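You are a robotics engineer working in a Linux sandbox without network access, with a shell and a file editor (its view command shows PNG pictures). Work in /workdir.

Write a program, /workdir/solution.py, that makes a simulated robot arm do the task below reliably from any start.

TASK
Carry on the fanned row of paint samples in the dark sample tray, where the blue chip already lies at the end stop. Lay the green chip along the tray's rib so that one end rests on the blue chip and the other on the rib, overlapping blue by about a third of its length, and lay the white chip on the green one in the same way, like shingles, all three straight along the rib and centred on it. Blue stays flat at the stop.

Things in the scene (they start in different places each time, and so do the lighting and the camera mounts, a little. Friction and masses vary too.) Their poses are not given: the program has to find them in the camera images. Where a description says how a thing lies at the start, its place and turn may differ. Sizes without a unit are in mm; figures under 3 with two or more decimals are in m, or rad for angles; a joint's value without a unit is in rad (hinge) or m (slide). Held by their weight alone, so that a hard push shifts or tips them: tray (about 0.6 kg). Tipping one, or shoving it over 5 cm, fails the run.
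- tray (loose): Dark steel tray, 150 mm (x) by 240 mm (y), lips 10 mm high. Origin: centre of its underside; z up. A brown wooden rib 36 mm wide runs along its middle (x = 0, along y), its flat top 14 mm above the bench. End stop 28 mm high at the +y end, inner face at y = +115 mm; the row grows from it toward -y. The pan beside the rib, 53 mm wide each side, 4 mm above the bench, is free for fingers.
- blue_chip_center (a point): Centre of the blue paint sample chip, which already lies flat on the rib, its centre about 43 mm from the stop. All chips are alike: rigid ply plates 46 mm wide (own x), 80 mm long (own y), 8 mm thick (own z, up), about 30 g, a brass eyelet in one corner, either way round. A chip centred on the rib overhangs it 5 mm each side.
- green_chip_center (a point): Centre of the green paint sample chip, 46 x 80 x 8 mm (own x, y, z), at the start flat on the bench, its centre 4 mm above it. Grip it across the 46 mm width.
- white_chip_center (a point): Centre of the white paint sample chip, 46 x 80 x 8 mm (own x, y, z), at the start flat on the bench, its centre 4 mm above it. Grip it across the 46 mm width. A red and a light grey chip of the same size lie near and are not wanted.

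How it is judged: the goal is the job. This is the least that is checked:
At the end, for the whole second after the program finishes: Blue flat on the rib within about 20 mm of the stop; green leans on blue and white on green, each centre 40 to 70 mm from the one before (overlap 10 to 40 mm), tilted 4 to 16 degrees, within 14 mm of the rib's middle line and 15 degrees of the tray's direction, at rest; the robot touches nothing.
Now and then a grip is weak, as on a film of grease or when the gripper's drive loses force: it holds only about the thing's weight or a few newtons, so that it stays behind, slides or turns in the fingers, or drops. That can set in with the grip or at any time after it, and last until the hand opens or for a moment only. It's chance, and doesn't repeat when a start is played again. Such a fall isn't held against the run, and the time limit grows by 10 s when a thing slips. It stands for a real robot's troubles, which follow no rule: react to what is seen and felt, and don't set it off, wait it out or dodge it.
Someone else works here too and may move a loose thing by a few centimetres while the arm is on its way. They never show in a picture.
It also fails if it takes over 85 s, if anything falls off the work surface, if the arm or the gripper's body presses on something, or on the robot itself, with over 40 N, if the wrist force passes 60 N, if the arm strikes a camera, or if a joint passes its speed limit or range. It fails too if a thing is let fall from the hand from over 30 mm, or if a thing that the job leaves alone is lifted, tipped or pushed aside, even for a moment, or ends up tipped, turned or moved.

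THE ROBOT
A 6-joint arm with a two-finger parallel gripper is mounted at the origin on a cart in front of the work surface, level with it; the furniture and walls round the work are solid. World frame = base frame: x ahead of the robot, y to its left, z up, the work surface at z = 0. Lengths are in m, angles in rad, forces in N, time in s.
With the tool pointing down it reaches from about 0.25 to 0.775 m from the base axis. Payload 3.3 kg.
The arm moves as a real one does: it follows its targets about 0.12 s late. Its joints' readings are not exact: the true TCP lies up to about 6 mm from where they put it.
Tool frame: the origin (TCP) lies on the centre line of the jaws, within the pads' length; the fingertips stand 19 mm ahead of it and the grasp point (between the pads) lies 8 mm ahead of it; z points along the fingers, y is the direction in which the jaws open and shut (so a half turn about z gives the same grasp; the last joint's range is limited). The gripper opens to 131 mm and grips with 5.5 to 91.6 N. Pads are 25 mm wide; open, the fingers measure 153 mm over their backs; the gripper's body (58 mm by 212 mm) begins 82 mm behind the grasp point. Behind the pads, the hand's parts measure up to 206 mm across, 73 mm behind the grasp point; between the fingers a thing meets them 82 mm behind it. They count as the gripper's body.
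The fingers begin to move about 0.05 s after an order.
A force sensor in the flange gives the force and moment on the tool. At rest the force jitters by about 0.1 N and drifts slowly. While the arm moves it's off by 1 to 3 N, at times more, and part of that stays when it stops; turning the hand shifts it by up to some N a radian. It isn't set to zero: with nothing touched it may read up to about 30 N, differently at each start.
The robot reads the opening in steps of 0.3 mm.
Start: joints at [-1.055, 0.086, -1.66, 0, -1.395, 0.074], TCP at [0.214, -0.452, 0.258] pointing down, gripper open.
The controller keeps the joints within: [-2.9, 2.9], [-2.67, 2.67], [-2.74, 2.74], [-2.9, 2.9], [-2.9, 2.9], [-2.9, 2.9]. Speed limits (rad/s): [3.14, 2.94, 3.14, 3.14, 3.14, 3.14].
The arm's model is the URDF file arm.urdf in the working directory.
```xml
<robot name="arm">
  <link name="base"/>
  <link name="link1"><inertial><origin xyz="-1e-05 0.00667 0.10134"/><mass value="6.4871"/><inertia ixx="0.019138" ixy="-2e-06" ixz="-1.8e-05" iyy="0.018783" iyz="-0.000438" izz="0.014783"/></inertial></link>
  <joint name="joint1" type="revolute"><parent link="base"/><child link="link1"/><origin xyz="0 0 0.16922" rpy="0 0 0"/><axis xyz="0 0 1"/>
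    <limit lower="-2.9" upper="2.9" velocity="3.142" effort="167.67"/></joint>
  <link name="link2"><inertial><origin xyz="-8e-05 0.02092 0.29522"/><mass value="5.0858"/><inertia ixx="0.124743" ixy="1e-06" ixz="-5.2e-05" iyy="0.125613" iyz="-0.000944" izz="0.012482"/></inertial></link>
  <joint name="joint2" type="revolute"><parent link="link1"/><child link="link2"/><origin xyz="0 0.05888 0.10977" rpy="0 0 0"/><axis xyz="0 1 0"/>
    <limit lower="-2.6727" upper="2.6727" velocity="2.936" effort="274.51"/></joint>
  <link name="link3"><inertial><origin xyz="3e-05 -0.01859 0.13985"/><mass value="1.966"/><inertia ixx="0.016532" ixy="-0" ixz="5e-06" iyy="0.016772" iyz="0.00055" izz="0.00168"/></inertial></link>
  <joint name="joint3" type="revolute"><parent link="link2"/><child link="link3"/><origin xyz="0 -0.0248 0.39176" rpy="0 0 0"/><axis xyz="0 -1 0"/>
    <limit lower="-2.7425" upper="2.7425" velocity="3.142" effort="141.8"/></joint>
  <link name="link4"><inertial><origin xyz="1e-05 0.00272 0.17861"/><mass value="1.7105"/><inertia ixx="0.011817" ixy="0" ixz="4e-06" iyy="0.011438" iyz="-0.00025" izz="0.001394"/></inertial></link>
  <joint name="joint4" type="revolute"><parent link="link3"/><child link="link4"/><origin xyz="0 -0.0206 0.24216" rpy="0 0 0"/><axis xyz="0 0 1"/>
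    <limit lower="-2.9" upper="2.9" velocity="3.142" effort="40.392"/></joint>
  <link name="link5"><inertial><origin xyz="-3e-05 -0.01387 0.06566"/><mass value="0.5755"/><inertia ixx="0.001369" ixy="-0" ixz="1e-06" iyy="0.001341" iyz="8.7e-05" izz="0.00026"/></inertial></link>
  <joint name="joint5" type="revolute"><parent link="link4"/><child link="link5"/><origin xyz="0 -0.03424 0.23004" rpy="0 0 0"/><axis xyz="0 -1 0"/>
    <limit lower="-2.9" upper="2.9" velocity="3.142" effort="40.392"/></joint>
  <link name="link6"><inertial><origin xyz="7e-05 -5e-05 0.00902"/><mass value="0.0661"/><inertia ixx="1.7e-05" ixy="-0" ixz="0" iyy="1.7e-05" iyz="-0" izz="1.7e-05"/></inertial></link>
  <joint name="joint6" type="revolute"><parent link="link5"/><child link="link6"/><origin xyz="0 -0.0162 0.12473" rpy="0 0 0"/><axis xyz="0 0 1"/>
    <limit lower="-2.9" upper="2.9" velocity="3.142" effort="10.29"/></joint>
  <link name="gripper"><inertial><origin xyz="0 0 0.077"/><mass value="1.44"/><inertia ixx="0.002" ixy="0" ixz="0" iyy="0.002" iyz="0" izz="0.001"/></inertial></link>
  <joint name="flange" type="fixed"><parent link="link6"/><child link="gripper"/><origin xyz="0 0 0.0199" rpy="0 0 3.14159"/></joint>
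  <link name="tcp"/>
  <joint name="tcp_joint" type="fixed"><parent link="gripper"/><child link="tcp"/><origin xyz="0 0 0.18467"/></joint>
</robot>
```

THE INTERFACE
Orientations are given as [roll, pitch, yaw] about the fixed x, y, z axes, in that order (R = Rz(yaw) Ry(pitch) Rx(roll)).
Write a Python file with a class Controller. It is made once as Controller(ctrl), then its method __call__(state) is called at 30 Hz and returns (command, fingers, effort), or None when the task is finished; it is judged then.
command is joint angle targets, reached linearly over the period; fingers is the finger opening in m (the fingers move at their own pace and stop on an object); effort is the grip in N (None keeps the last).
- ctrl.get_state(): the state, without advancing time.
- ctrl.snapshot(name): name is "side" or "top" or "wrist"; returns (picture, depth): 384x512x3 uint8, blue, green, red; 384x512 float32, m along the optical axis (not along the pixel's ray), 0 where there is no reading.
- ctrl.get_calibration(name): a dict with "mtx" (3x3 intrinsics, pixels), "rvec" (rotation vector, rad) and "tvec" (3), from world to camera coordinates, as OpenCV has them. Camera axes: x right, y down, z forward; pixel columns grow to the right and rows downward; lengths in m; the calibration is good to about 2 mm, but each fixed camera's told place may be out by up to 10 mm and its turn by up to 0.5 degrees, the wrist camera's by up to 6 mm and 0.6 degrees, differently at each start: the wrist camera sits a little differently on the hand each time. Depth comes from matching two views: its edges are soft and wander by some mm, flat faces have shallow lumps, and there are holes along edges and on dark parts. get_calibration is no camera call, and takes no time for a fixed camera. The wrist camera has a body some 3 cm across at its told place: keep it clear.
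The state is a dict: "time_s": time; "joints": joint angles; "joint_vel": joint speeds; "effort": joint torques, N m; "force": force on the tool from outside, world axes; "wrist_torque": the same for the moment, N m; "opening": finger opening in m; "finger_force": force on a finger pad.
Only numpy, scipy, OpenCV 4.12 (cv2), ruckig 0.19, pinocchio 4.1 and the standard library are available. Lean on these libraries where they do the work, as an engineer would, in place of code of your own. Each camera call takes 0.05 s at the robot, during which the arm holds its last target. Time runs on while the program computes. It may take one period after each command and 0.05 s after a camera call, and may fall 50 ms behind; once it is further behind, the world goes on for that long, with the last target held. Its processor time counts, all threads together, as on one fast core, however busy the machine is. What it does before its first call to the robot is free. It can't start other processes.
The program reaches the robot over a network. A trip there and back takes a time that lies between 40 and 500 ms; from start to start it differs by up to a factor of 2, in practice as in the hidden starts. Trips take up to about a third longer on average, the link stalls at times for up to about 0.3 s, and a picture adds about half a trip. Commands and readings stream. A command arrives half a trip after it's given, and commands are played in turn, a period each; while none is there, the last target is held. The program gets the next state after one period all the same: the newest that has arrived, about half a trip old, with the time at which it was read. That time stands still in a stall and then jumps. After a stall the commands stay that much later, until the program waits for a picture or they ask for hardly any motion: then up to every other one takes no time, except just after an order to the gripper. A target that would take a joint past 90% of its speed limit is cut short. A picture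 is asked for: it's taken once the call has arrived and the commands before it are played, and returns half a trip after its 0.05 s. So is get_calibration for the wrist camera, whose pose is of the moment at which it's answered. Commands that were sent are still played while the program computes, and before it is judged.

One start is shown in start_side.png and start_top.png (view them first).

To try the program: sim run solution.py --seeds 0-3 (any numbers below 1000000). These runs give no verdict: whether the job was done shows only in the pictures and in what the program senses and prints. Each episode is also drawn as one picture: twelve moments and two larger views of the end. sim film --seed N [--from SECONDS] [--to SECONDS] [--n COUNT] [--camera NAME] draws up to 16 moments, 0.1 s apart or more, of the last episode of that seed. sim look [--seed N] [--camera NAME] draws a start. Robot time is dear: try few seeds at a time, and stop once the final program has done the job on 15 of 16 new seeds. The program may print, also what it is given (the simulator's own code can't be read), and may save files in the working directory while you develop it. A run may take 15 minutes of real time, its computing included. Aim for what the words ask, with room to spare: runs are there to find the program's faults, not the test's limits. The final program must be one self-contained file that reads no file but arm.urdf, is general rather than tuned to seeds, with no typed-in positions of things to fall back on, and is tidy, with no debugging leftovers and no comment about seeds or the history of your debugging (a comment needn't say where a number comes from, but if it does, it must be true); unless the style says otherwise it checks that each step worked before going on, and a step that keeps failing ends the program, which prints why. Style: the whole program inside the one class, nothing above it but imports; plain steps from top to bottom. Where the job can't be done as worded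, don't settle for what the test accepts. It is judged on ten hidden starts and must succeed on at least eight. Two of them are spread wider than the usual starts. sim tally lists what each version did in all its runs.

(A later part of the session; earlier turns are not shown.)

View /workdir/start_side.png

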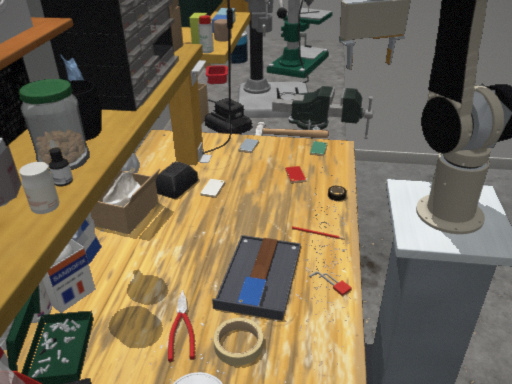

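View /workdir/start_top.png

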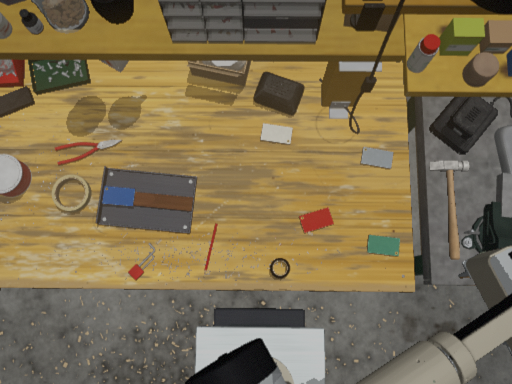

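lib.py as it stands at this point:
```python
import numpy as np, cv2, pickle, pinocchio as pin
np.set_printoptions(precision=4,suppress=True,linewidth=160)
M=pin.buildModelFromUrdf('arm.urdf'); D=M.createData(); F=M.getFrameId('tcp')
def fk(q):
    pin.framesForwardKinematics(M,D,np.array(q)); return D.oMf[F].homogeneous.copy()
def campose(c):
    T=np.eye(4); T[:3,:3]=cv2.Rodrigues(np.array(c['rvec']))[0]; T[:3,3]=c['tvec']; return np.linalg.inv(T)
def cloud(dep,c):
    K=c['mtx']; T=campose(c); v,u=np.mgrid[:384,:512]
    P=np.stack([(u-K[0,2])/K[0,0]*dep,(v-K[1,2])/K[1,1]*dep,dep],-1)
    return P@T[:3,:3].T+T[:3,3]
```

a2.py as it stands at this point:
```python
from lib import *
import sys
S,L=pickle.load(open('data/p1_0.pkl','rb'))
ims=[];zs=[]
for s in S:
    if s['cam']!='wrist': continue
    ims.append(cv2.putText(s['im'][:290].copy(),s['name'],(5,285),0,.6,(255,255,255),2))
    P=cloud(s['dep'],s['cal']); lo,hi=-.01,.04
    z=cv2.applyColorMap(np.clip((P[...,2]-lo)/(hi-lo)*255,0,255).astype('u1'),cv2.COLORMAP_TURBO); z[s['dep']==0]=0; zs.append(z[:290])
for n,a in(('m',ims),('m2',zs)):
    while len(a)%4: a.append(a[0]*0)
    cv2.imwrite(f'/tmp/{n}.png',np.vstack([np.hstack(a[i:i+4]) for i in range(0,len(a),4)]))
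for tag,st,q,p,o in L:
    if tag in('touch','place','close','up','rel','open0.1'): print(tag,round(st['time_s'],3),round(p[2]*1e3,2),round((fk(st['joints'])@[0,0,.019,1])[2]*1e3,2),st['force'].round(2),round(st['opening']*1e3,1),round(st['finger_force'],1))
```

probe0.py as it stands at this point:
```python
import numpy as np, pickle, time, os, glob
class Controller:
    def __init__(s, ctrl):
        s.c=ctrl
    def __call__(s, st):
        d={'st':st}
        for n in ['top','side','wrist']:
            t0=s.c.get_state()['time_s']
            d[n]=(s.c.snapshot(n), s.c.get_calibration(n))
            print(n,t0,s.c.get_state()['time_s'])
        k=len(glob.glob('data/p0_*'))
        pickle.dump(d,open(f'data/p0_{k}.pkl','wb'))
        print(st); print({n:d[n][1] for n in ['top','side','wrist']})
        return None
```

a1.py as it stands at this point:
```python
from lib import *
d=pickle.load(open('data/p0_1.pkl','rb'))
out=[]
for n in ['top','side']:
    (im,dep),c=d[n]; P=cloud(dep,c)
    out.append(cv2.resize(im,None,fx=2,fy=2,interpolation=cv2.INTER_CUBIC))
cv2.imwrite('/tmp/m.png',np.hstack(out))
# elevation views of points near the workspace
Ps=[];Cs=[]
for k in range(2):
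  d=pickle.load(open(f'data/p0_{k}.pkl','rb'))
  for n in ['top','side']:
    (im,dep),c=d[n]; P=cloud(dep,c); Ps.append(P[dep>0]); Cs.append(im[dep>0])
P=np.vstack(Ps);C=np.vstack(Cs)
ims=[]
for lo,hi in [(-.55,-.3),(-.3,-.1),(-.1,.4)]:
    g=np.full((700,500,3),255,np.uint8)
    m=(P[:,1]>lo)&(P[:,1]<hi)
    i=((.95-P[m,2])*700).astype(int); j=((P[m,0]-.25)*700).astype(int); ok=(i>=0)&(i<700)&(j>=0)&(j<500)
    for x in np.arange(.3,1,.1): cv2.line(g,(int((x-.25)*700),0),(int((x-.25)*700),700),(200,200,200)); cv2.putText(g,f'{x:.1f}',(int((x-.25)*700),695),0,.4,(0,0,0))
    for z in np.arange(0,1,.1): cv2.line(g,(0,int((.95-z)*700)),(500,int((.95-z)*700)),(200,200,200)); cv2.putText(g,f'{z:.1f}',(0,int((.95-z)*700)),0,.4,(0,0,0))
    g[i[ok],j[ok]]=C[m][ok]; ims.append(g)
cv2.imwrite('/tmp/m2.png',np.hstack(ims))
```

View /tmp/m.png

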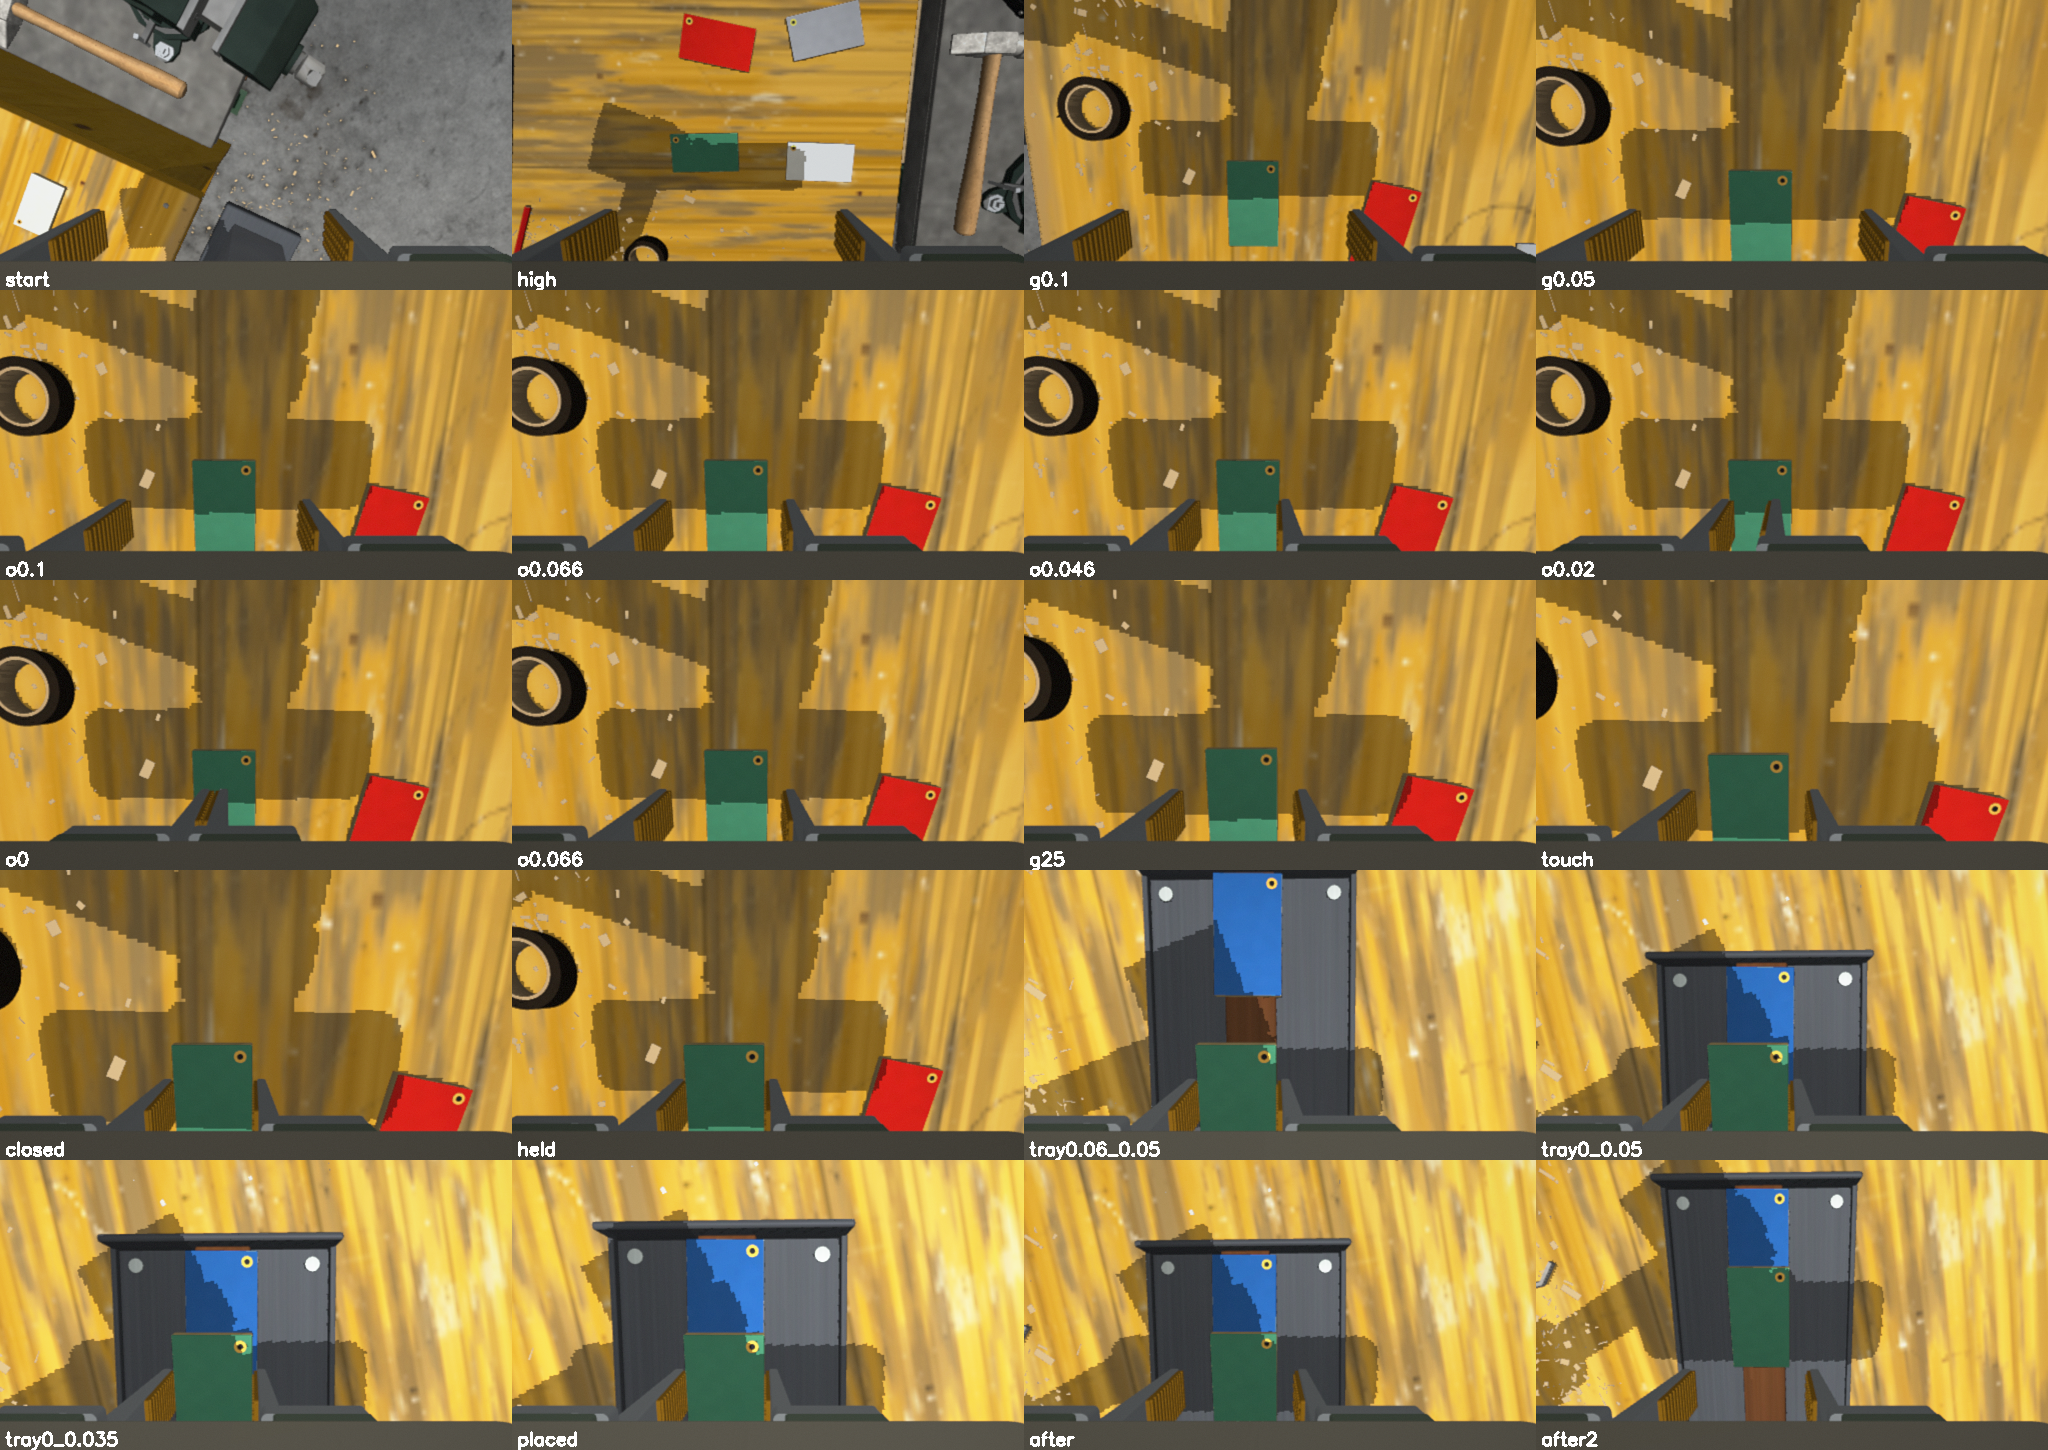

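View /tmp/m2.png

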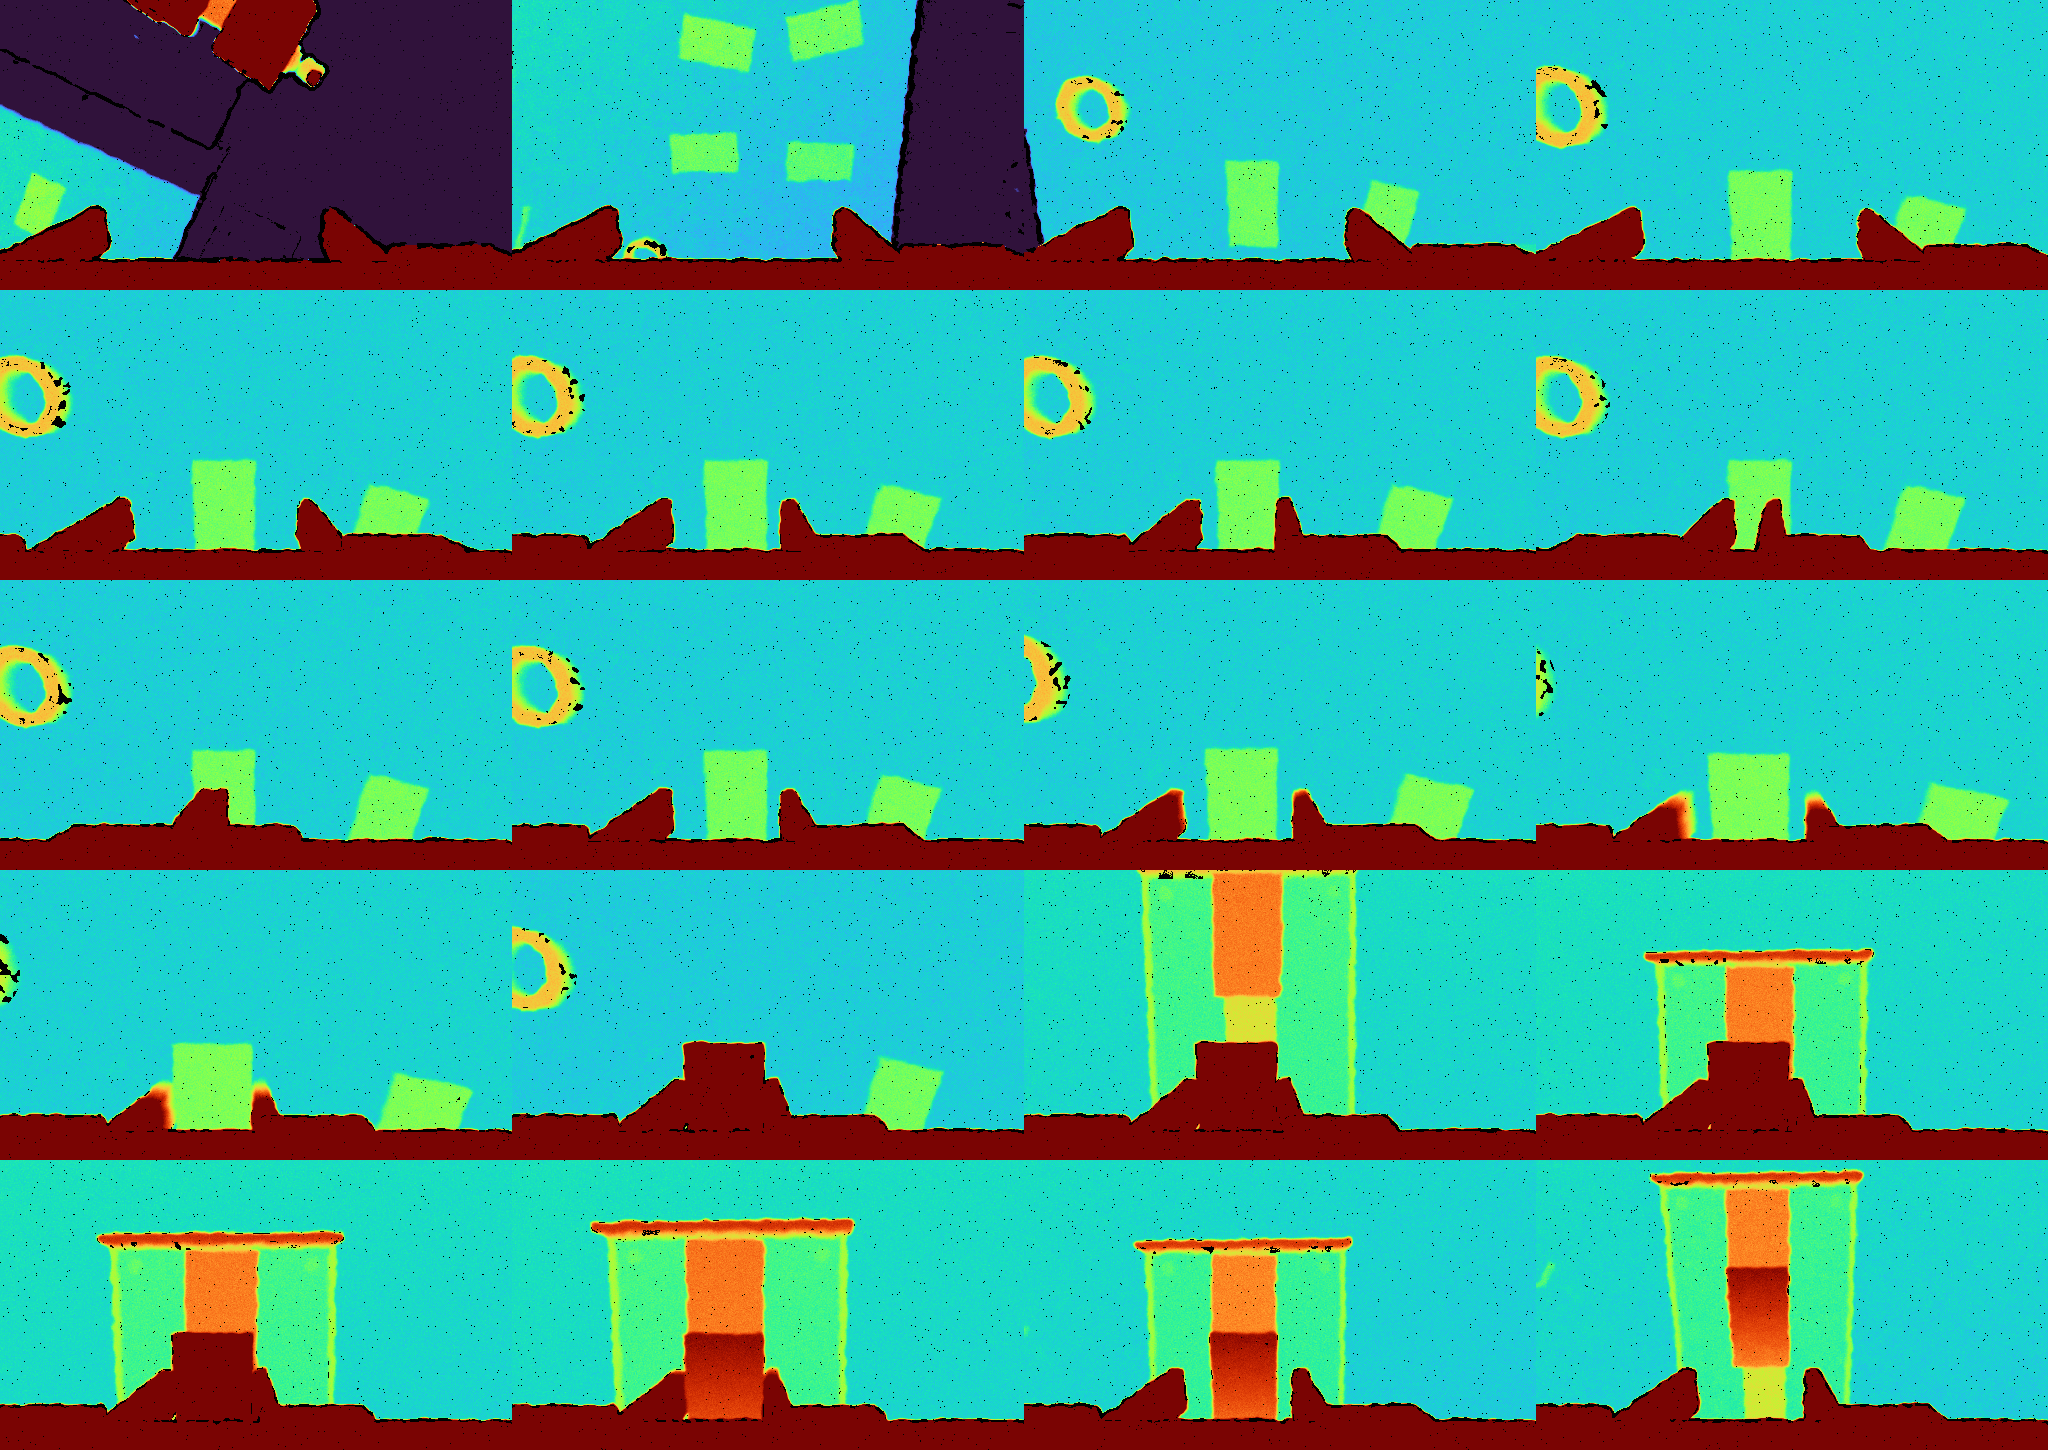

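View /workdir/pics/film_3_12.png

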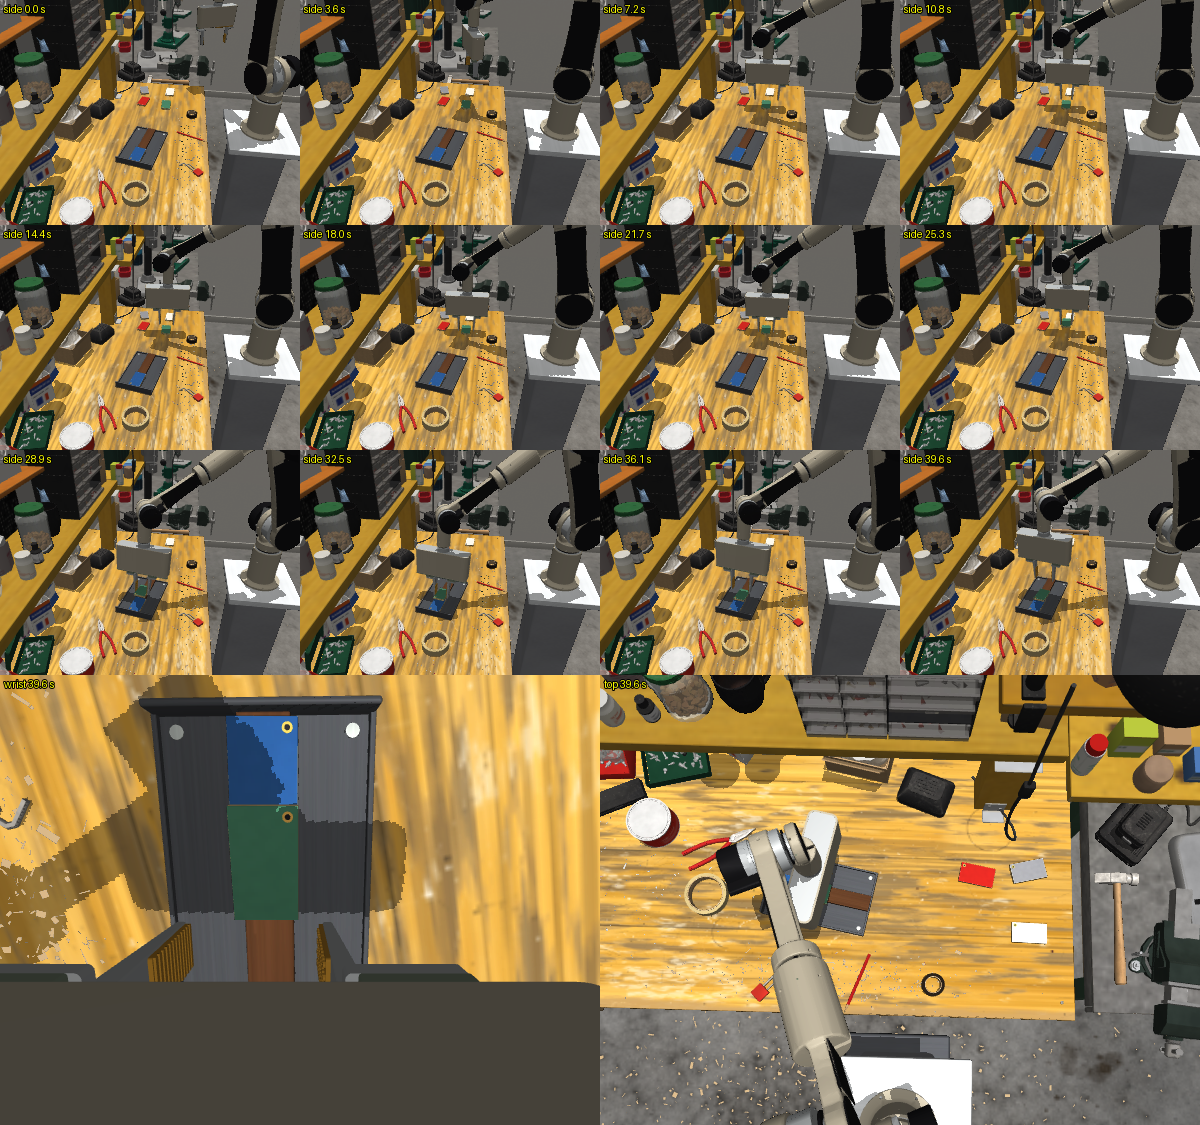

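```bash
cd /workdir; cat > a3.py <<'E'
from lib import *
S,L=pickle.load(open('data/p1_0.pkl','rb'))
TIP=np.diag([1.,-1,-1,1]); TIP[2,3]=.019
def plane(P):
    w=np.ones(len(P),bool); A=np.c_[P[:,:2],np.ones(len(P))]
    for t in(.004,.002,.0012,.001):
        c=np.linalg.lstsq(A[w],P[w,2],rcond=None)[0]; r=P[:,2]-A@c; w=abs(r)<t
    return c,r[w].std()
for s in S:
    if s['cam']!='wrist' or s['name']=='start': continue
    T=fk(s['st']['joints'])@TIP
    P=cloud(s['dep'],s['cal']); m=(s['dep']>0)&(abs(P[...,2]-np.median(P[:200,:,2]))<.003)
    c,sd=plane(P[m]-[*T[:2,3],0]); X=np.linalg.inv(T)@campose(s['cal'])
    print(s['name'],'tipz',(T[2,3]*1e3).round(2),'slope',np.degrees(c[:2]),'bench z',(c[2]*1e3).round(2),'sd',(sd*1e3).round(2),X[:3,3]*1e3)
shots=[(S[1]['im'],S[1]['dep'],S[1]['cal'],S[1]['st'])]
for k in range(2):
    d=pickle.load(open(f'data/p0_{k}.pkl','rb')); shots.append((*d['wrist'][0],d['wrist'][1],d['st']))
rows=[]
for im,dep,cal,st in shots:
    T=np.linalg.inv(fk(st['joints'])@TIP); P=cloud(dep,cal)@T[:3,:3].T+T[:3,3]; m=(dep>0)&(dep<.22)
    P=P[m]*1e3; C=np.clip(im[m]*1.5,0,255); row=[]
    for a,b,a0,b0 in((1,2,-120,190),(0,2,-60,190),(1,0,-120,100)):
        g=np.full((600,720 if a==1 else 450,3),255,np.uint8)
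        for t in range(-200,200,20):
            cv2.line(g,((t-a0)*3,0),((t-a0)*3,600),(210,210,210)); cv2.line(g,(0,(b0-t)*3),(720,(b0-t)*3),(210,210,210))
            cv2.putText(g,str(t),((t-a0)*3,10),0,.35,(0,0,200));cv2.putText(g,str(t),(0,(b0-t)*3),0,.35,(0,0,200))
        j=((P[:,a]-a0)*3).astype(int); i=((b0-P[:,b])*3).astype(int); ok=(i>=0)&(i<600)&(j>=0)&(j<g.shape[1]); g[i[ok],j[ok]]=C[ok]; row.append(g)
    rows.append(np.hstack(row))
cv2.imwrite('/tmp/m.png',np.vstack(rows))
cv2.imwrite('/tmp/m2.png',np.vstack([cv2.resize(np.clip(s[0][190:290]*1.6,0,255).astype('u1'),None,fx=4,fy=4,interpolation=cv2.INTER_NEAREST) for s in shots+[(S[6]['im'],)]]))
E
python3 a3.py
```

View /tmp/m.png

View /tmp/m2.png

```text
high tipz 200.03 slope [0.3673 0.3159] bench z 3.4 sd 0.52 [ 66.7853 -24.5925 183.1201]
g0.1 tipz 100.0 slope [0.0545 0.0127] bench z 3.96 sd 0.51 [ 66.7392 -24.536  183.0592]
g0.05 tipz 49.33 slope [ 0.0669 -0.0015] bench z 4.42 sd 0.5 [ 66.7039 -24.5836 183.155 ]
o0.1 tipz 49.84 slope [ 0.065  -0.0007] bench z 4.41 sd 0.5 [ 66.7252 -24.5767 183.1424]
o0.066 tipz 49.87 slope [ 0.0645 -0.009 ] bench z 4.42 sd 0.5 [ 66.7228 -24.5732 183.1073]
o0.046 tipz 49.87 slope [ 0.066  -0.0011] bench z 4.41 sd 0.5 [ 66.7271 -24.5812 183.1127]
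o0.02 tipz 49.84 slope [0.07   0.0008] bench z 4.41 sd 0.5 [ 66.7123 -24.586  183.1413]
o0 tipz 49.82 slope [0.068  0.0026] bench z 4.4 sd 0.5 [ 66.6894 -24.5982 183.1623]
o0.066 tipz 49.86 slope [0.0685 0.0015] bench z 4.41 sd 0.5 [ 66.7102 -24.5595 183.1218]
g25 tipz 24.36 slope [ 0.0674 -0.0107] bench z 4.58 sd 0.5 [ 66.7245 -24.5886 183.1596]
touch tipz 2.32 slope [ 0.0687 -0.0229] bench z 4.73 sd 0.49 [ 66.7341 -24.5652 183.1168]
closed tipz 2.28 slope [ 0.0679 -0.0103] bench z 4.72 sd 0.49 [ 66.6848 -24.5985 183.1518]
held tipz 44.68 slope [0.0287 0.0088] bench z 4.16 sd 0.5 [ 66.7127 -24.5559 182.8467]
tray0.06_0.05 tipz 50.14 slope [0.0077 0.2939] bench z 5.18 sd 0.5 [ 66.8273 -24.5649 183.1437]
tray0_0.05 tipz 49.39 slope [-0.0578  0.2873] bench z 5.25 sd 0.5 [ 66.7229 -24.5437 183.1217]
tray0_0.035 tipz 35.06 slope [-0.0301  0.3308] bench z 5.35 sd 0.5 [ 66.7357 -24.5889 183.1463]
placed tipz 23.33 slope [-0.028   0.2945] bench z 5.42 sd 0.5 [ 66.7102 -24.5542 183.1098]
after tipz 60.94 slope [-0.0826  0.2712] bench z 4.72 sd 0.5 [ 66.643  -24.564  182.6431]
after2 tipz 89.83 slope [-0.0094  0.3043] bench z 4.76 sd 0.51 [ 66.6713 -24.615  183.1817]
```

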